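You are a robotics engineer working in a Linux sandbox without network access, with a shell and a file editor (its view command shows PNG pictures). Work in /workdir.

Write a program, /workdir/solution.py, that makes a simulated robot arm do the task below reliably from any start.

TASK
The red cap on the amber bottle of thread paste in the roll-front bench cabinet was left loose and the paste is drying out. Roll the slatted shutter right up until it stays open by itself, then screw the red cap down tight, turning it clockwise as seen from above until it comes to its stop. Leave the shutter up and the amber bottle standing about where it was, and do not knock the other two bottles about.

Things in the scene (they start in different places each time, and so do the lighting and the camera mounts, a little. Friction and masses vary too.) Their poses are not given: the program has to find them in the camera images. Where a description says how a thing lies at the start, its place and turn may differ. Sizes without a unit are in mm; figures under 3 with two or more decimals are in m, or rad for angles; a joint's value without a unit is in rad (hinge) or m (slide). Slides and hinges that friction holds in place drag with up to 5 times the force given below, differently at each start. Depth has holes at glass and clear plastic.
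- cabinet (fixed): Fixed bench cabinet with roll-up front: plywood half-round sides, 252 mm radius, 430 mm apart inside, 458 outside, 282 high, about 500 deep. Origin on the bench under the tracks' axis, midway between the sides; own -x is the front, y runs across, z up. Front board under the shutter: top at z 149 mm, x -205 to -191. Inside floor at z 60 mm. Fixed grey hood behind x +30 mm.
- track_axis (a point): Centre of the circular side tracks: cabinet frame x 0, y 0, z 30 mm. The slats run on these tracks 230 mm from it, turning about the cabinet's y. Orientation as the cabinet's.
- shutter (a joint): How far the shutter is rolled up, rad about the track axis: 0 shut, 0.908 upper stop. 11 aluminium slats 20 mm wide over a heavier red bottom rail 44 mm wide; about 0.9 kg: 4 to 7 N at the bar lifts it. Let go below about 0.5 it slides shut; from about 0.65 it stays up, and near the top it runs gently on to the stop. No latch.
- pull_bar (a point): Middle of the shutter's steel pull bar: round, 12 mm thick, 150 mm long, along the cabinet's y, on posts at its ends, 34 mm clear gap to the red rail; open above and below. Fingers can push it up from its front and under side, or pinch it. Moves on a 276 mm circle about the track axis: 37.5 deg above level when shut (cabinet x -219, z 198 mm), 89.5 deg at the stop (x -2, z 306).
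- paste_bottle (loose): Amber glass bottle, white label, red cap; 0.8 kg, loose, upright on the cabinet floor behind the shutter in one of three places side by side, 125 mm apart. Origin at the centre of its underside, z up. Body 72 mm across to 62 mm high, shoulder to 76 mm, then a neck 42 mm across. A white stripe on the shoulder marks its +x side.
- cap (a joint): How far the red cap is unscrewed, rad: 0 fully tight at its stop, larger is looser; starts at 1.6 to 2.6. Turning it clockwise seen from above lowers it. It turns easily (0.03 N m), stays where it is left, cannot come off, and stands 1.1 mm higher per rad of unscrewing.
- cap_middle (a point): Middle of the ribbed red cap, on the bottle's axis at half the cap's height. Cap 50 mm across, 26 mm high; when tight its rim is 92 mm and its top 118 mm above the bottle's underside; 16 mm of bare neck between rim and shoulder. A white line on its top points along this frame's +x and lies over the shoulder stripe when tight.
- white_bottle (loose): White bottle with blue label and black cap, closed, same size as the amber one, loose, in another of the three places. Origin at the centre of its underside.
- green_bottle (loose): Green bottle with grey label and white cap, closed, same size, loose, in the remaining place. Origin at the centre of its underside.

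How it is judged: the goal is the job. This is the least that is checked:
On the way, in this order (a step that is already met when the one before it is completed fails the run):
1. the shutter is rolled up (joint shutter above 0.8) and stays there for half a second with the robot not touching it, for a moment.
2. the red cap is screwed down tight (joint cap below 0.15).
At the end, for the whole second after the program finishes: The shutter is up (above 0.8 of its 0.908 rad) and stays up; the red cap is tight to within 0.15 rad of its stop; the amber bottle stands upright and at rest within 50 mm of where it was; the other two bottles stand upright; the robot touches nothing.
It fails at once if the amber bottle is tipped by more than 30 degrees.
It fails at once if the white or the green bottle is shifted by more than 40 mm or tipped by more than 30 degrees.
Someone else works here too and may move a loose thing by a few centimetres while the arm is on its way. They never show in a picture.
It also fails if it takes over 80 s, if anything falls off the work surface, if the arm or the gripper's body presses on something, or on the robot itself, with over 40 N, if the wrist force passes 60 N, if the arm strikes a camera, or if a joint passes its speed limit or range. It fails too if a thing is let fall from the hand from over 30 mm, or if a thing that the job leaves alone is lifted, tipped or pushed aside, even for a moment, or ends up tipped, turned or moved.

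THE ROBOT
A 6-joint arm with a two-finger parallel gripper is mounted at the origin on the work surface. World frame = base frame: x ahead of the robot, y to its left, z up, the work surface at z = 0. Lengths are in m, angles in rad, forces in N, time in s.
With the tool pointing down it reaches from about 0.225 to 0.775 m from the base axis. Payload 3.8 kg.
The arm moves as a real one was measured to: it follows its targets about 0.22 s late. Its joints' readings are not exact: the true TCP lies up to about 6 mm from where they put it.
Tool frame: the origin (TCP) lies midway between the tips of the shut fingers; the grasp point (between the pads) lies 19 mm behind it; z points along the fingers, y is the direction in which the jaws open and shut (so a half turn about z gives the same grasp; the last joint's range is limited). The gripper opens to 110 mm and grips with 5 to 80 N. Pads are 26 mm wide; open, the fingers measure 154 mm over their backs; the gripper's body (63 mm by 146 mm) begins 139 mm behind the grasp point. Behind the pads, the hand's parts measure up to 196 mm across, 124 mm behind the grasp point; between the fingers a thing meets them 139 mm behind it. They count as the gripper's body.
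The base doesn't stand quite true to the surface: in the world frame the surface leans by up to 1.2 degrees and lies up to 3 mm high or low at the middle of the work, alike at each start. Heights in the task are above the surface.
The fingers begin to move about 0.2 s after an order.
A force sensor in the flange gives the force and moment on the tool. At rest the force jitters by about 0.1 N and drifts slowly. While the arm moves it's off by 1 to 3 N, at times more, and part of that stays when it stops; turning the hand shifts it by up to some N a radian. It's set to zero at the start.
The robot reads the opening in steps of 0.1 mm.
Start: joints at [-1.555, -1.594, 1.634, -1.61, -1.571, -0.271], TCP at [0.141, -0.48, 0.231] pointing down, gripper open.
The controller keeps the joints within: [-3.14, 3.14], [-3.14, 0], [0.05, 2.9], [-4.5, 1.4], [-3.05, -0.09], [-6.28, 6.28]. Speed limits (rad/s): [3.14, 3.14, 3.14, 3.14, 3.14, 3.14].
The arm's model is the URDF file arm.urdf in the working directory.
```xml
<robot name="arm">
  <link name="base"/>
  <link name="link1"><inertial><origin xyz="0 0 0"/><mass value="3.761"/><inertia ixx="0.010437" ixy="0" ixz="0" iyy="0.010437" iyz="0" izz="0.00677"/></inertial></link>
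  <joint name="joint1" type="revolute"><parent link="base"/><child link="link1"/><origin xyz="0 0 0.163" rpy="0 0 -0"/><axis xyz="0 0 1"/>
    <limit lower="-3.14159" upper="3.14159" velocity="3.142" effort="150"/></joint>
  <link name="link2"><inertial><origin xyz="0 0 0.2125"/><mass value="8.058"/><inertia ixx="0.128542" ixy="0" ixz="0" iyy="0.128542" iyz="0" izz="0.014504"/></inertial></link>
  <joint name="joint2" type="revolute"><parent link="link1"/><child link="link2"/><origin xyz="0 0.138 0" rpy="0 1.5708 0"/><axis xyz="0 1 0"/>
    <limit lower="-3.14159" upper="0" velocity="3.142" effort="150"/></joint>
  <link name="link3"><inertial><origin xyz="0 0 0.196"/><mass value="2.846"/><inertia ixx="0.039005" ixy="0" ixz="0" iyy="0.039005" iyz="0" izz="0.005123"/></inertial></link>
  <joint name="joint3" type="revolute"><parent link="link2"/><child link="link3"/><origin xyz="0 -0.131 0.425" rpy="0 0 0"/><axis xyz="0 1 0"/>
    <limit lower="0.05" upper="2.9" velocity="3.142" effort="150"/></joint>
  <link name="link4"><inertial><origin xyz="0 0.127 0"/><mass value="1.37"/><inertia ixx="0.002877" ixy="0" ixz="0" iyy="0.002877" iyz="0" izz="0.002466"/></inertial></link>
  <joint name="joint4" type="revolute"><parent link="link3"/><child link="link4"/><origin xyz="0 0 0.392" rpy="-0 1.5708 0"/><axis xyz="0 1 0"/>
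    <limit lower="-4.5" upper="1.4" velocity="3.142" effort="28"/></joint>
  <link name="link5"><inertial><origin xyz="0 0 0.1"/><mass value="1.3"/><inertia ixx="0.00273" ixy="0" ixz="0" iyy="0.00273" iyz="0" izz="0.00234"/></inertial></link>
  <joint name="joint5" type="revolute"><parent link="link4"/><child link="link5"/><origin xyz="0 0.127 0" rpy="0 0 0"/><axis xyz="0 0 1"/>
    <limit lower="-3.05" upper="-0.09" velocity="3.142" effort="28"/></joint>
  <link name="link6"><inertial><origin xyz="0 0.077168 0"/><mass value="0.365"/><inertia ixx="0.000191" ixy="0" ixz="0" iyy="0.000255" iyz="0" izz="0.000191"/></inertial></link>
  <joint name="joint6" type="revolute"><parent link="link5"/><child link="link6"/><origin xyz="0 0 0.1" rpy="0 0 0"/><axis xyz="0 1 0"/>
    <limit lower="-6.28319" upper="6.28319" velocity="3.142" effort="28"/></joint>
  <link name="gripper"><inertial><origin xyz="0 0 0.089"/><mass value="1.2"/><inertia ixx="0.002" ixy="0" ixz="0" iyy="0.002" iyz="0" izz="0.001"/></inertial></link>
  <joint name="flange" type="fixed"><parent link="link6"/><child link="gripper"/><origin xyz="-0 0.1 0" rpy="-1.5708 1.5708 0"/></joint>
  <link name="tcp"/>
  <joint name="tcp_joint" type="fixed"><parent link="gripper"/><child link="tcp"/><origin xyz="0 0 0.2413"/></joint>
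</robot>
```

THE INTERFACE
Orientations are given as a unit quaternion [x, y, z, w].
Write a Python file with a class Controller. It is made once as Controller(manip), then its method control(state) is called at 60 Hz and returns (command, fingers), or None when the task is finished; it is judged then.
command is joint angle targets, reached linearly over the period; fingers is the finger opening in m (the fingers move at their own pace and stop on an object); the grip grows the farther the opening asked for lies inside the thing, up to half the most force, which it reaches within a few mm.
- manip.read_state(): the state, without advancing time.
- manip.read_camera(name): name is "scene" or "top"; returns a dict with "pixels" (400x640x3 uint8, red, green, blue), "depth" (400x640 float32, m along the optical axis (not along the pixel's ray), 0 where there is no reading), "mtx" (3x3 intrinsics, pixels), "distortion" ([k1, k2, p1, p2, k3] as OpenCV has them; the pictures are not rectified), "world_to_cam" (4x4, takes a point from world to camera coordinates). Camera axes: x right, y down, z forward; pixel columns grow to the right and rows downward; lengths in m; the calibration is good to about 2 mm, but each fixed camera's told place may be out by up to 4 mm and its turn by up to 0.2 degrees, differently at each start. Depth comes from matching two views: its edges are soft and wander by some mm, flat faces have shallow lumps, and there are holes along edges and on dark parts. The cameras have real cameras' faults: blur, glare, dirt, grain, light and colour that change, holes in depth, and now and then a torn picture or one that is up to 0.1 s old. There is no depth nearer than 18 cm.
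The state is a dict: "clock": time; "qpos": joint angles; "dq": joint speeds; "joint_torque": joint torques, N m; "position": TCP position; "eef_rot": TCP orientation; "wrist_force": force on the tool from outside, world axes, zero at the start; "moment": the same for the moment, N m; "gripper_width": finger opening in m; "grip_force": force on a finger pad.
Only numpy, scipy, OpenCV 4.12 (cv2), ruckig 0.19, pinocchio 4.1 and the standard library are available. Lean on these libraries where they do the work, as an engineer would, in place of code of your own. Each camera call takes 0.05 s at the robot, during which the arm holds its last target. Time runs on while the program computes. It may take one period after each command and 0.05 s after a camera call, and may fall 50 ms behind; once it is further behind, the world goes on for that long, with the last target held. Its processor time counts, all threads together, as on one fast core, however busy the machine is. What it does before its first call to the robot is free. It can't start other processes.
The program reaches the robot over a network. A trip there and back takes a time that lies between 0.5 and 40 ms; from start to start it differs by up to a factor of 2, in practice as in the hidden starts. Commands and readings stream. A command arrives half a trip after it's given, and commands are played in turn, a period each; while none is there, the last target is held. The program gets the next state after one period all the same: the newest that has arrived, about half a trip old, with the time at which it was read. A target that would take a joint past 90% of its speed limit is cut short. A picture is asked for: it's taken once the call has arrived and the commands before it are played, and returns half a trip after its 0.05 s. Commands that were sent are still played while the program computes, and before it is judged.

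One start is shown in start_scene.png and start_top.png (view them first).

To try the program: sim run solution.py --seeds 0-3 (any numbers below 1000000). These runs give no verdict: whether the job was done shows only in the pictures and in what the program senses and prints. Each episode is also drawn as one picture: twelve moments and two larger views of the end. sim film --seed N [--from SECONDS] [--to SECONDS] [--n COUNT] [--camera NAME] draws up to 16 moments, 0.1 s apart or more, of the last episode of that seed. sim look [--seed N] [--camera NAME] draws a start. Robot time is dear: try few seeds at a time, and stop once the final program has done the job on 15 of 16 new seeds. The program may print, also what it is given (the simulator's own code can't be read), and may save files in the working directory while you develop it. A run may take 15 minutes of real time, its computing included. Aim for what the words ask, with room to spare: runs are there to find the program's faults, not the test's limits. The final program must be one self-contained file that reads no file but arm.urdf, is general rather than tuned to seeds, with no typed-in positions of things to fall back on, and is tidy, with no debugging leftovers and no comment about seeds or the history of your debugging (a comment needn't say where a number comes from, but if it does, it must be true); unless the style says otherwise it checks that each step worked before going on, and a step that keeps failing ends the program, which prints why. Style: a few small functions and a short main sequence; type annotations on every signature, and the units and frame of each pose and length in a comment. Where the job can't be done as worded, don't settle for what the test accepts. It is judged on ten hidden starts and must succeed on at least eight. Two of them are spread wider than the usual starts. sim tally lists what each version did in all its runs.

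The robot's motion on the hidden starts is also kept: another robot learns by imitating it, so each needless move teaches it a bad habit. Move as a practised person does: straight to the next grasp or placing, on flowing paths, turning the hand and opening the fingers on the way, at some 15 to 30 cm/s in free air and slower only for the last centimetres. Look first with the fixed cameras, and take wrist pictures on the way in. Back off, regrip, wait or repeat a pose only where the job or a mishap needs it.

View /workdir/start_scene.png

View /workdir/start_top.png

```bash
cd /workdir; ls -la; sim --help; cat arm.urdf | head -50; nproc; python3 --version; python3 -c "import matplotlib"
```

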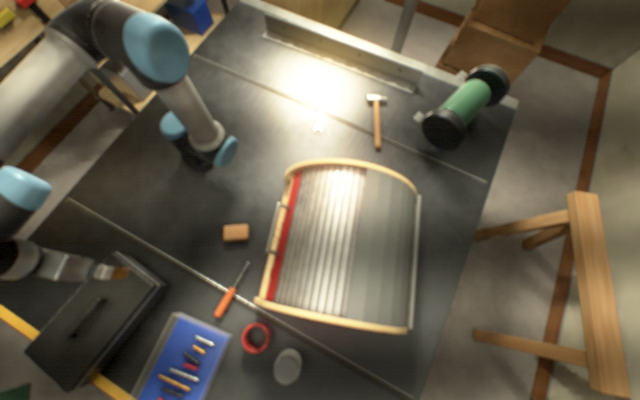

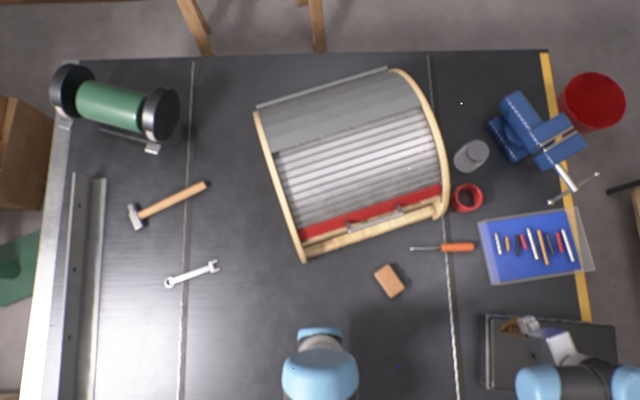

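```text
total 604
drwxr-xr-x  3 agent agent   4096 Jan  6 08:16 .
drwxr-xr-x 23 root  root    4096 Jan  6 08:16 ..
-rw-r--r--  1 agent agent   2853 Jan  1  1970 arm.urdf
drwxr-xr-x  2 agent agent   4096 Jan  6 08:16 pics
-rw-r--r--  1 agent agent 340477 Jan  1  1970 start_scene.png
-rw-r--r--  1 agent agent 256303 Jan  1  1970 start_top.png
usage: sim [-h] {run,look,film,tally} ...

positional arguments:
  {run,look,film,tally}

options:
  -h, --help            show this help message and exit
<robot name="arm">
  <link name="base"/>
  <link name="link1"><inertial><origin xyz="0 0 0"/><mass value="3.761"/><inertia ixx="0.010437" ixy="0" ixz="0" iyy="0.010437" iyz="0" izz="0.00677"/></inertial></link>
  <joint name="joint1" type="revolute"><parent link="base"/><child link="link1"/><origin xyz="0 0 0.163" rpy="0 0 -0"/><axis xyz="0 0 1"/>
    <limit lower="-3.14159" upper="3.14159" velocity="3.142" effort="150"/></joint>
  <link name="link2"><inertial><origin xyz="0 0 0.2125"/><mass value="8.058"/><inertia ixx="0.128542" ixy="0" ixz="0" iyy="0.128542" iyz="0" izz="0.014504"/></inertial></link>
  <joint name="joint2" type="revolute"><parent link="link1"/><child link="link2"/><origin xyz="0 0.138 0" rpy="0 1.5708 0"/><axis xyz="0 1 0"/>
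    <limit lower="-3.14159" upper="0" velocity="3.142" effort="150"/></joint>
  <link name="link3"><inertial><origin xyz="0 0 0.196"/><mass value="2.846"/><inertia ixx="0.039005" ixy="0" ixz="0" iyy="0.039005" iyz="0" izz="0.005123"/></inertial></link>
  <joint name="joint3" type="revolute"><parent link="link2"/><child link="link3"/><origin xyz="0 -0.131 0.425" rpy="0 0 0"/><axis xyz="0 1 0"/>
    <limit lower="0.05" upper="2.9" velocity="3.142" effort="150"/></joint>
  <link name="link4"><inertial><origin xyz="0 0.127 0"/><mass value="1.37"/><inertia ixx="0.002877" ixy="0" ixz="0" iyy="0.002877" iyz="0" izz="0.002466"/></inertial></link>
  <joint name="joint4" type="revolute"><parent link="link3"/><child link="link4"/><origin xyz="0 0 0.392" rpy="-0 1.5708 0"/><axis xyz="0 1 0"/>
    <limit lower="-4.5" upper="1.4" velocity="3.142" effort="28"/></joint>
  <link name="link5"><inertial><origin xyz="0 0 0.1"/><mass value="1.3"/><inertia ixx="0.00273" ixy="0" ixz="0" iyy="0.00273" iyz="0" izz="0.00234"/></inertial></link>
  <joint name="joint5" type="revolute"><parent link="link4"/><child link="link5"/><origin xyz="0 0.127 0" rpy="0 0 0"/><axis xyz="0 0 1"/>
    <limit lower="-3.05" upper="-0.09" velocity="3.142" effort="28"/></joint>
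  <link name="link6"><inertial><origin xyz="0 0.077168 0"/><mass value="0.365"/><inertia ixx="0.000191" ixy="0" ixz="0" iyy="0.000255" iyz="0" izz="0.000191"/></inertial></link>
  <joint name="joint6" type="revolute"><parent link="link5"/><child link="link6"/><origin xyz="0 0 0.1" rpy="0 0 0"/><axis xyz="0 1 0"/>
    <limit lower="-6.28319" upper="6.28319" velocity="3.142" effort="28"/></joint>
  <link name="gripper"><inertial><origin xyz="0 0 0.089"/><mass value="1.2"/><inertia ixx="0.002" ixy="0" ixz="0" iyy="0.002" iyz="0" izz="0.001"/></inertial></link>
  <joint name="flange" type="fixed"><parent link="link6"/><child link="gripper"/><origin xyz="-0 0.1 0" rpy="-1.5708 1.5708 0"/></joint>
  <link name="tcp"/>
  <joint name="tcp_joint" type="fixed"><parent link="gripper"/><child link="tcp"/><origin xyz="0 0 0.2413"/></joint>
</robot>4
Python 3.13.15
Traceback (most recent call last):
  File "<string>", line 1, in <module>
    import matplotlib
ModuleNotFoundError: No module named 'matplotlib'
```

```bash
cd /workdir; for c in run look film tally; do sim $c --help; done; ls pics
mkdir -p dev; cat > dev/cap.py <<'E'
import numpy as np, pickle, time
class Controller:
    def __init__(s, manip):
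        s.m=manip
    def control(s, st):
        d={'st':st}
        for n in ('scene','top'):
            d[n]=[s.m.read_camera(n) for _ in range(3)]
        print(st); 
        for n in ('scene','top'):
            c=d[n][0]; print(n,c.keys(),c['mtx'],c['distortion'],np.linalg.inv(c['world_to_cam']))
        pickle.dump(d,open('/workdir/dev/start_%d.pkl'%int(time.time()*1000),'wb'))
        return None
E
sim run dev/cap.py --seeds 0-5; ls dev pics
```

```text
usage: sim run [-h] [--seeds SEEDS] [--film] program

positional arguments:
  program

options:
  -h, --help     show this help message and exit
  --seeds SEEDS
  --film
usage: sim look [-h] [--seed SEED] [--camera CAMERA]

options:
  -h, --help       show this help message and exit
  --seed SEED
  --camera CAMERA
usage: sim film [-h] [--seed SEED] [--from START] [--to STOP] [--n N]
                [--camera CAMERA]

options:
  -h, --help       show this help message and exit
  --seed SEED
  --from START
  --to STOP
  --n N
  --camera CAMERA
usage: sim tally [-h] [program]

positional arguments:
  program

options:
  -h, --help  show this help message and exit
seed 0: ran (1.75 s)
  peaks (forces smoothed over 0.04 s; joint_speed as a share of its limit): {'wrist_N': 0.02, 'joint_speed': 0.0}
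  printed:
    {'clock': 0.0, 'qpos': array([-1.555308, -1.594296,  1.633812, -1.610304, -1.5708  , -0.271308]), 'dq': array([ 5.73107366e-04, -3.62037785e-04, -4.62404348e-04, -7.13180986e-04,
           -7.65065876e-04,  7.56999788e-05]), 'joint_torque': array([-1.96437820e-01, -2.35347905e+01, -2.45500283e+01, -2.84604074e+00,
           -2.85539933e-02,  1.50614508e-02]), 'position': array([ 0.14144318, -0.47957159,  0.23109558]), 'eef_rot': array([ 5.98798437e-01,  8.00899764e-01,  2.17304844e-06, -3.99810551e-06]), 'wrist_force': array([0., 0., 0.]), 'moment': array([-5.69590609e-05, -8.01432184e-04,  4.84794663e-04]), 'grip_force': 0.0, 'gripper_width': 0.110484}
    scene dict_keys(['pixels', 'depth', 'mtx', 'distortion', 'world_to_cam']) [[273.2962963   0.        319.5      ]
     [  0.        273.2962963 199.5      ]
     [  0.          0.          1.       ]] [-0.0058  0.0002  0.      0.      0.    ] [[ 0.89632206  0.4246214  -0.12768492  0.67370872]
     [ 0.44334581 -0.85359278  0.27353948 -0.27316085]
     [ 0.00715979 -0.30178805 -0.95334816  1.03804082]
     [ 0.          0.          0.          1.        ]]
    top dict_keys(['pixels', 'depth', 'mtx', 'distortion', 'world_to_cam']) [[391.42   0.   319.06]
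     [  0.   390.97 198.53]
     [  0.     0.     1.  ]] [-0.05472  0.0615   0.0004   0.00075 -0.02051] [[-2.27682895e-02 -9.72394522e-01  2.32229410e-01  2.98176759e-01]
     [-9.99728092e-01  2.33150017e-02 -3.90642873e-04 -2.46354305e-02]
     [-5.03457009e-03 -2.32175159e-01 -9.72660963e-01  1.24250989e+00]
     [ 0.00000000e+00  0.00000000e+00  0.00000000e+00  1.00000000e+00]]
seed 1: ran (1.84 s)
  peaks (forces smoothed over 0.04 s; joint_speed as a share of its limit): {'wrist_N': 0.02, 'joint_speed': 0.0}
  printed:
    {'clock': 0.0, 'qpos': array([-1.555296, -1.594296,  1.6338  , -1.610304, -1.5708  , -0.271296]), 'dq': array([-0.00023602,  0.00020834, -0.00028983, -0.00027491,  0.00148648,
            0.00109663]), 'joint_torque': array([-1.88276636e-01, -2.35841411e+01, -2.45314016e+01, -2.84045173e+00,
            1.30335854e-02,  3.50541203e-02]), 'position': array([ 0.141449  , -0.47957417,  0.23110148]), 'eef_rot': array([ 5.98798437e-01,  8.00899764e-01, -2.57613365e-06, -3.31290294e-07]), 'wrist_force': array([0., 0., 0.]), 'moment': array([0.00928905, 0.00619235, 0.00350022]), 'grip_force': 0.0, 'gripper_width': 0.110484}
    scene dict_keys(['pixels', 'depth', 'mtx', 'distortion', 'world_to_cam']) [[273.2962963   0.        319.5      ]
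     [  0.        273.2962963 199.5      ]
     [  0.          0.          1.       ]] [-0.0058  0.0002  0.      0.      0.    ] [[ 0.90761892  0.39781554 -0.13405481  0.67631434]
     [ 0.41966124 -0.85176148  0.31366674 -0.29732118]
     [ 0.01059878 -0.34094748 -0.9400226   1.00309403]
     [ 0.          0.          0.          1.        ]]
    top dict_keys(['pixels', 'depth', 'mtx', 'distortion', 'world_to_cam']) [[391.42   0.   319.06]
     [  0.   390.97 198.53]
     [  0.     0.     1.  ]] [-0.05472  0.0615   0.0004   0.00075 -0.02051] [[-3.89594686e-02 -9.70335572e-01  2.38602259e-01  2.82076354e-01]
     [-9.99186071e-01  4.03293502e-02  8.60196157e-04 -1.51991823e-02]
     [-1.04573530e-02 -2.38374541e-01 -9.71116997e-01  1.26571183e+00]
     [ 0.00000000e+00  0.00000000e+00  0.00000000e+00  1.00000000e+00]]
seed 2: ran (1.76 s)
  peaks (forces smoothed over 0.04 s; joint_speed as a share of its limit): {'wrist_N': 0.02, 'joint_speed': 0.0}
  printed:
    {'clock': 0.0, 'qpos': array([-1.555296, -1.594296,  1.6338  , -1.610304, -1.5708  , -0.271296]), 'dq': array([-0.00038193, -0.00052219,  0.00145339,  0.00019595,  0.00091953,
           -0.00078466]), 'joint_torque': array([ -0.19630262, -23.61731518, -24.55149901,  -2.846791  ,
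            -0.0251391 ,  -0.02710182]), 'position': array([ 0.141449  , -0.47957417,  0.23110148]), 'eef_rot': array([ 5.98798437e-01,  8.00899764e-01, -2.57613365e-06, -3.31290294e-07]), 'wrist_force': array([0., 0., 0.]), 'moment': array([-0.0001426 ,  0.0013495 ,  0.00101765]), 'grip_force': 0.0, 'gripper_width': 0.110484}
    scene dict_keys(['pixels', 'depth', 'mtx', 'distortion', 'world_to_cam']) [[273.2962963   0.        319.5      ]
     [  0.        273.2962963 199.5      ]
     [  0.          0.          1.       ]] [-0.0058  0.0002  0.      0.      0.    ] [[ 8.83904046e-01  4.47476176e-01 -1.35936417e-01  6.93160084e-01]
     [ 4.67668299e-01 -8.45749274e-01  2.56894000e-01 -2.67193102e-01]
     [-1.41815766e-05 -2.90642799e-01 -9.56831628e-01  1.02503730e+00]
     [ 0.00000000e+00  0.00000000e+00  0.00000000e+00  1.00000000e+00]]
    top dict_keys(['pixels', 'depth', 'mtx', 'distortion', 'world_to_cam']) [[391.42   0.   319.06]
     [  0.   390.97 198.53]
     [  0.     0.     1.  ]] [-0.05472  0.0615   0.0004   0.00075 -0.02051] [[-9.86534169e-02 -9.67337812e-01  2.33506021e-01  2.91553610e-01]
     [-9.95121847e-01  9.59264155e-02 -2.30354730e-02  2.21911137e-03]
     [-1.16311554e-04 -2.34639471e-01 -9.72082458e-01  1.27047649e+00]
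     [ 0.00000000e+00  0.00000000e+00  0.00000000e+00  1.00000000e+00]]
seed 3: ran (1.75 s)
  peaks (forces smoothed over 0.04 s; joint_speed as a share of its limit): {'wrist_N': 0.02, 'joint_speed': 0.0}
  printed:
    {'clock': 0.0, 'qpos': array([-1.555296, -1.594296,  1.6338  , -1.610304, -1.570788, -0.271296]), 'dq': array([-5.74623862e-04,  5.86694272e-04,  8.37378542e-04,  4.28865740e-04,
           -2.05909783e-05, -5.09882707e-04]), 'joint_torque': array([-2.27801472e-01, -2.36730509e+01, -2.45599776e+01, -2.80456876e+00,
           -7.37976313e-03, -5.38939636e-03]), 'position': array([ 0.14145309, -0.47957411,  0.23110148]), 'eef_rot': array([5.98798437e-01, 8.00899764e-01, 1.09070764e-06, 4.41784383e-06]), 'wrist_force': array([0., 0., 0.]), 'moment': array([-0.00731276,  0.00114538,  0.0055747 ]), 'grip_force': 0.0, 'gripper_width': 0.110484}
    scene dict_keys(['pixels', 'depth', 'mtx', 'distortion', 'world_to_cam']) [[273.2962963   0.        319.5      ]
     [  0.        273.2962963 199.5      ]
     [  0.          0.          1.       ]] [-0.0058  0.0002  0.      0.      0.    ] [[ 0.88783607  0.43993904 -0.13491019  0.69231619]
     [ 0.46011064 -0.84444223  0.27425446 -0.284478  ]
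     [ 0.00673138 -0.30556661 -0.95214691  1.02703556]
     [ 0.          0.          0.          1.        ]]
    top dict_keys(['pixels', 'depth', 'mtx', 'distortion', 'world_to_cam']) [[391.42   0.   319.06]
     [  0.   390.97 198.53]
     [  0.     0.     1.  ]] [-0.05472  0.0615   0.0004   0.00075 -0.02051] [[ 0.022962   -0.97837653  0.20555317  0.30587414]
     [-0.99969233 -0.02054113  0.0139038  -0.01390187]
     [-0.00938086 -0.20580918 -0.97854718  1.26965354]
     [ 0.          0.          0.          1.        ]]
seed 4: ran (1.79 s)
  peaks (forces smoothed over 0.04 s; joint_speed as a share of its limit): {'wrist_N': 0.02, 'joint_speed': 0.0}
  printed:
    {'clock': 0.0, 'qpos': array([-1.555296, -1.594296,  1.6338  , -1.610292, -1.5708  , -0.271296]), 'dq': array([-0.00013987,  0.00027915,  0.00037652, -0.00074849, -0.00032949,
            0.00035403]), 'joint_torque': array([-2.02865947e-01, -2.36465155e+01, -2.45601461e+01, -2.83186657e+00,
           -5.87961292e-02, -2.05868504e-02]), 'position': array([ 0.14144893, -0.47957008,  0.23110028]), 'eef_rot': array([ 5.98798437e-01,  8.00899764e-01,  2.17300047e-06, -3.99813159e-06]), 'wrist_force': array([0., 0., 0.]), 'moment': array([ 0.00129723, -0.00242624,  0.01135363]), 'grip_force': 0.0, 'gripper_width': 0.110484}
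    scene dict_keys(['pixels', 'depth', 'mtx', 'distortion', 'world_to_cam']) [[273.2962963   0.        319.5      ]
     [  0.        273.2962963 199.5      ]
     [  0.          0.          1.       ]] [-0.0058  0.0002  0.      0.      0.    ] [[ 0.866913    0.47222953 -0.15956543  0.68921111]
     [ 0.49845787 -0.82047762  0.27992181 -0.25887631]
     [ 0.00126748 -0.3222045  -0.94666924  1.02544615]
     [ 0.          0.          0.          1.        ]]
    top dict_keys(['pixels', 'depth', 'mtx', 'distortion', 'world_to_cam']) [[391.42   0.   319.06]
     [  0.   390.97 198.53]
     [  0.     0.     1.  ]] [-0.05472  0.0615   0.0004   0.00075 -0.02051] [[ 8.48309923e-02 -9.66749340e-01  2.41245553e-01  2.84199428e-01]
     [-9.96395310e-01 -8.23794928e-02  2.02485913e-02 -2.72413586e-02]
     [ 2.98374034e-04 -2.42093646e-01 -9.70252842e-01  1.26764004e+00]
     [ 0.00000000e+00  0.00000000e+00  0.00000000e+00  1.00000000e+00]]
seed 5: ran (1.74 s)
  peaks (forces smoothed over 0.04 s; joint_speed as a share of its limit): {'wrist_N': 0.02, 'joint_speed': 0.0}
  printed:
    {'clock': 0.0, 'qpos': array([-1.555296, -1.594296,  1.6338  , -1.610304, -1.5708  , -0.271308]), 'dq': array([ 3.05947497e-04,  1.23694261e-03,  1.38891063e-04, -1.27053408e-03,
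            5.71170362e-04,  5.73030809e-05]), 'joint_torque': array([-1.99143349e-01, -2.37154918e+01, -2.45978414e+01, -2.81452049e+00,
           -6.88970443e-02,  1.75288322e-02]), 'position': array([ 0.141449  , -0.47957417,  0.23110148]), 'eef_rot': array([ 5.98793632e-01,  8.00903356e-01, -2.57613167e-06, -3.31305751e-07]), 'wrist_force': array([0., 0., 0.]), 'moment': array([-0.01092663, -0.00384302, -0.00093219]), 'grip_force': 0.0, 'gripper_width': 0.110484}
    scene dict_keys(['pixels', 'depth', 'mtx', 'distortion', 'world_to_cam']) [[273.2962963   0.        319.5      ]
     [  0.        273.2962963 199.5      ]
     [  0.          0.          1.       ]] [-0.0058  0.0002  0.      0.      0.    ] [[ 0.91318563  0.39098642 -0.11498527  0.67928498]
     [ 0.40733727 -0.86665889  0.28806024 -0.28731655]
     [ 0.01297463 -0.30989027 -0.9506838   1.0262593 ]
     [ 0.          0.          0.          1.        ]]
    top dict_keys(['pixels', 'depth', 'mtx', 'distortion', 'world_to_cam']) [[391.42   0.   319.06]
     [  0.   390.97 198.53]
     [  0.     0.     1.  ]] [-0.05472  0.0615   0.0004   0.00075 -0.02051] [[-0.09941399 -0.96873171  0.22732299  0.29288373]
     [-0.99502336  0.09832929 -0.01612044 -0.00327532]
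     [-0.00673612 -0.22779428 -0.97368598  1.25587031]
     [ 0.          0.          0.          1.        ]]
6 run
dev:
cap.py
start_1799223444298.pkl
start_1799223444797.pkl
start_1799223444883.pkl
start_1799223445126.pkl
start_1799223452378.pkl
start_1799223453623.pkl

pics:
```

```bash
cd /workdir; cat > dev/u.py <<'E'
import numpy as np, cv2, pickle, glob
def cloud(c):
    h,w=c['depth'].shape
    uv=np.stack(np.meshgrid(np.arange(w),np.arange(h)),-1).reshape(-1,1,2).astype(np.float64)
    n=cv2.undistortPoints(uv,c['mtx'],np.array(c['distortion'])).reshape(h,w,2)
    P=np.dstack([n,np.ones((h,w))])*c['depth'][...,None]
    T=np.linalg.inv(c['world_to_cam'])
    return P@T[:3,:3].T+T[:3,3]
E
cat > dev/v.py <<'E'
from u import *
rows=[]
for f in sorted(glob.glob('start_*.pkl')):
    d=pickle.load(open(f,'rb')); r=[]
    for n in('top','scene'):
        c=d[n][0]; P=cloud(c)
        z=cv2.applyColorMap(np.clip((P[...,2]+.02)/.35*255,0,255).astype(np.uint8),cv2.COLORMAP_TURBO); z[c['depth']==0]=0
        r+=[c['pixels'][:,120:560,::-1],z[:,120:560]]
    rows.append(np.hstack(r))
cv2.imwrite('a.png',np.vstack(rows[:3]));cv2.imwrite('b.png',np.vstack(rows[3:]))
E
cd dev; python3 v.py
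```

View /workdir/dev/a.png

View /workdir/dev/b.png

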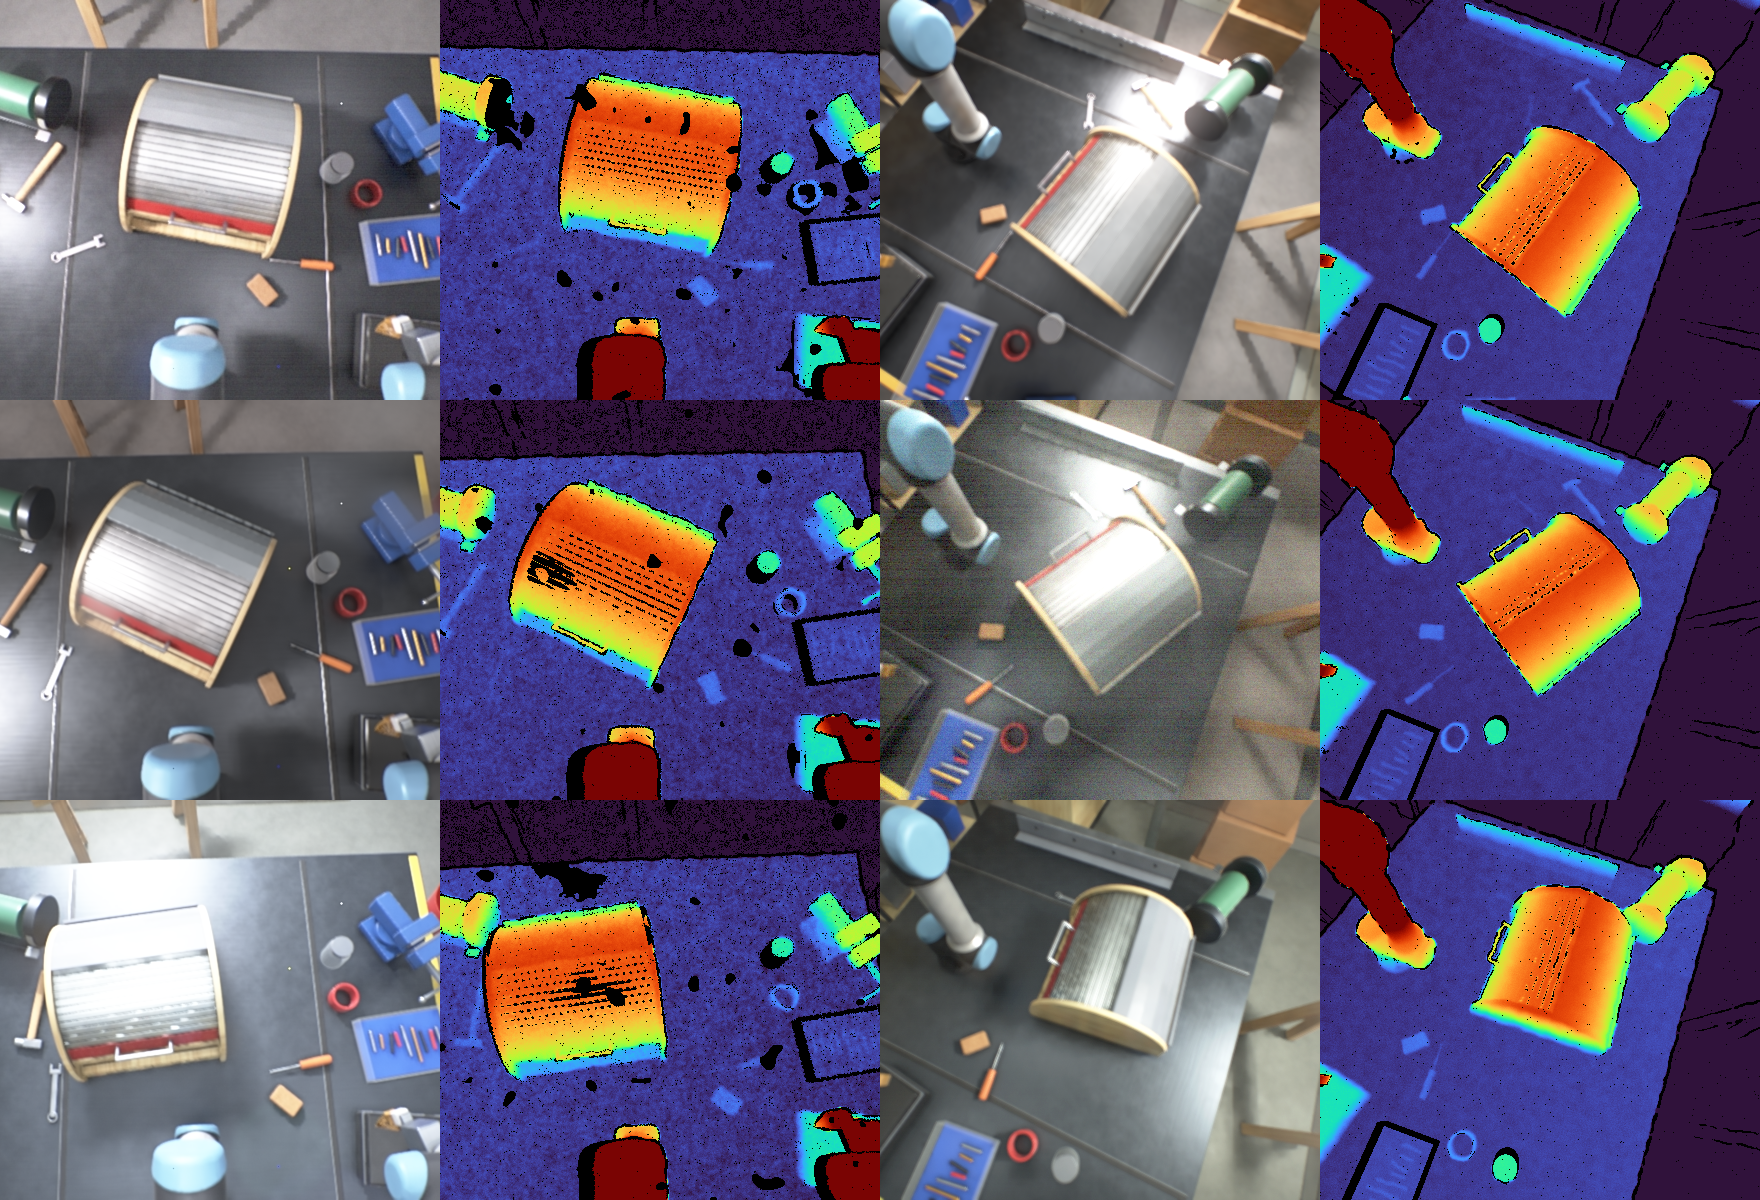

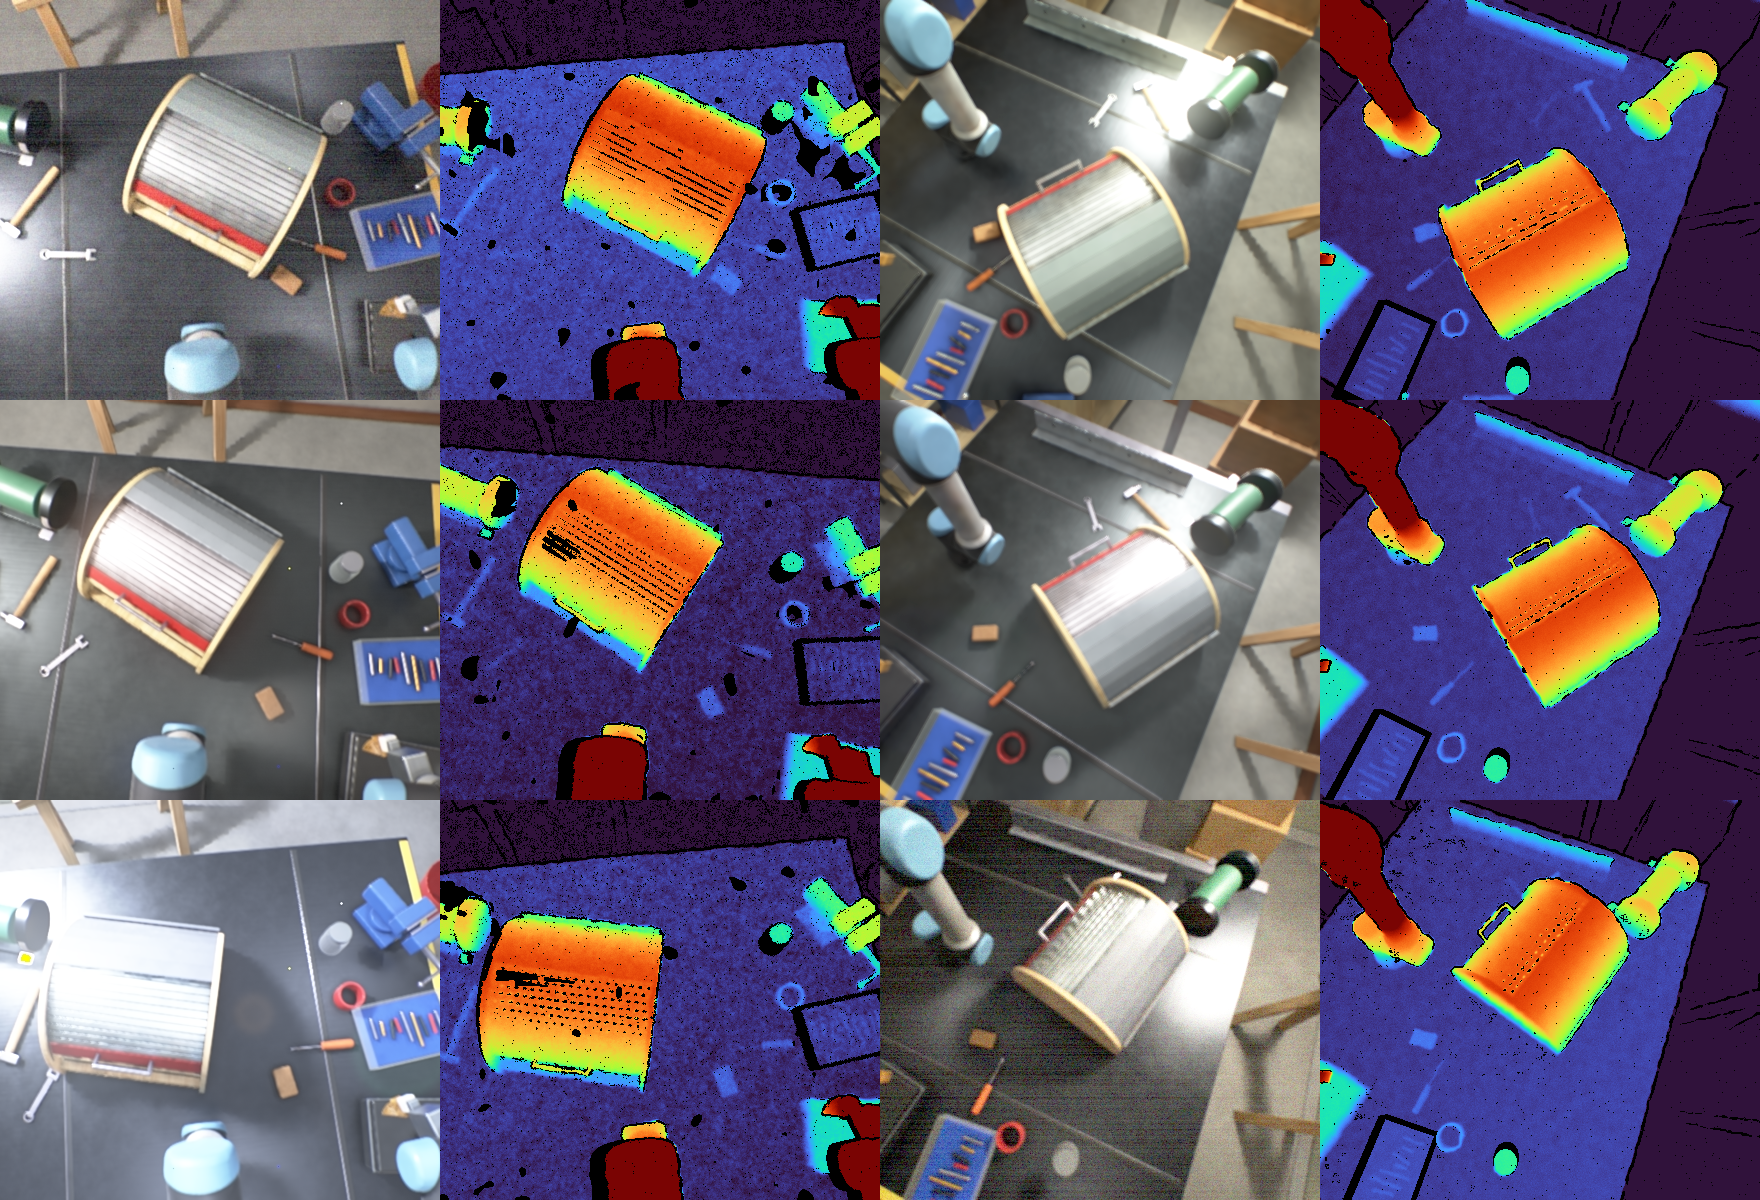

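```bash
cd /workdir/dev; cat > v2.py <<'E'
from u import *
from scipy.optimize import least_squares
def loc(P,p):
    c,s=np.cos(p[3]),np.sin(p[3]); d=P-p[:3]
    return np.stack([c*d[:,0]+s*d[:,1],-s*d[:,0]+c*d[:,1],d[:,2]],1)
ims=[]
for f in sorted(glob.glob('start_*.pkl')):
    d=pickle.load(open(f,'rb')); im=np.zeros((500,1300,3),np.uint8)
    for n,col in(('top',(0,255,255)),('scene',(255,128,0))):
        c=d[n][0]; P=cloud(c); ok=c['depth']>0
        tb=P[ok&(abs(P[...,2])<.035)&(P[...,0]>.2)&(P[...,0]<.95)&(abs(P[...,1])<.6)][::7]
        A=np.c_[tb[:,0]-.6,tb[:,1],np.ones(len(tb))]
        pl=least_squares(lambda w:A@w-tb[:,2],[0,0,0],loss='cauchy',f_scale=.003).x
        m=(ok&(P[...,2]>.18)&(P[...,2]<.31)&(P[...,0]>.2)).astype(np.uint8)
        m2=cv2.morphologyEx(m,cv2.MORPH_CLOSE,np.ones((3,3)))
        m2=cv2.morphologyEx(m2,cv2.MORPH_OPEN,np.ones((7,7)))
        k,l,s,_=cv2.connectedComponentsWithStats(m2); b=1+np.argmax(s[1:,4]); Q=P[(l==b)&(m>0)][::5]
        best=None
        for y0 in(-.5,0,.5):
            def res(p):
                L=loc(Q,np.array([p[0],p[1],p[2],p[3]])); 
                return np.r_[np.hypot(L[:,0],L[:,2])-np.where(L[:,0]<.03,p[4],p[5]),(np.percentile(L[:,1],1)+np.percentile(L[:,1],99))]
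            r=least_squares(res,[*Q[:,:2].mean(0),.03,y0,.235,.245],loss='soft_l1',f_scale=.003)
            if best is None or r.cost<best.cost:best=r
        p=best.x; print(n,p.round(4),'plane',pl.round(4), 'axis above', round(p[2]-pl@[p[0]-.6,p[1],1],4))
        if n=='top':p0=p
        L=loc(P[ok],p0); 
        for S,ox,(i,j) in((L[abs(L[:,1])<.06],350,(0,2)),(L[(abs(L[:,0])<.1)],1000,(1,2))):
            u=(S[:,i]*1200+ox).astype(int);v=(400-S[:,j]*1200).astype(int);g=(abs(u-ox)<(349 if ox<500 else 299))&(v>=0)&(v<500)
            im[v[g],u[g]]=col
    cv2.circle(im,(350-263,400-202),7,(0,0,255))
    ims.append(im)
cv2.imwrite('a.png',np.vstack(ims[:3]))
E
python3 v2.py
```

View /workdir/dev/a.png

```text
top [ 0.6677 -0.0319  0.0244 -0.1699  0.24    0.2553] plane [0.0072 0.0001 0.0013] axis above 0.0226
scene [ 0.6649 -0.0307  0.0232 -0.1669  0.2365  0.2542] plane [ 0.0087  0.0013 -0.0032] axis above 0.0259
top [ 0.6367  0.0426  0.0288 -0.4596  0.235   0.2505] plane [ 0.0082  0.0041 -0.0001] axis above 0.0284
scene [ 0.6263  0.0367  0.023  -0.4653  0.2384  0.2553] plane [ 0.0036  0.0052 -0.0022] axis above 0.0249
top [0.6119 0.1664 0.0297 0.1101 0.2338 0.2493] plane [ 0.0053  0.0055 -0.0004] axis above 0.0292
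scene [0.6151 0.1521 0.0265 0.1062 0.2365 0.2546] plane [0.0074 0.003  0.0019] axis above 0.024
top [ 0.6571 -0.1162  0.0316 -0.5805  0.2373  0.253 ] plane [0.0098 0.0025 0.0061] axis above 0.0252
scene [ 0.649  -0.1125  0.0206 -0.5822  0.2371  0.2548] plane [ 0.0066  0.0052 -0.0044] axis above 0.0252
top [ 0.6845  0.0568  0.0152 -0.4943  0.2409  0.2551] plane [ 0.0067  0.0036 -0.0096] axis above 0.024
scene [ 0.6749  0.0567  0.024  -0.4899  0.2376  0.2552] plane [ 0.0041  0.0019 -0.0017] axis above 0.0253
top [ 0.581   0.1557  0.0232 -0.2315  0.2362  0.2518] plane [ 0.007   0.0038 -0.0039] axis above 0.0267
scene [ 0.5786  0.1503  0.0282 -0.223   0.2356  0.2529] plane [ 0.0056 -0.0002  0.002 ] axis above 0.0263
```

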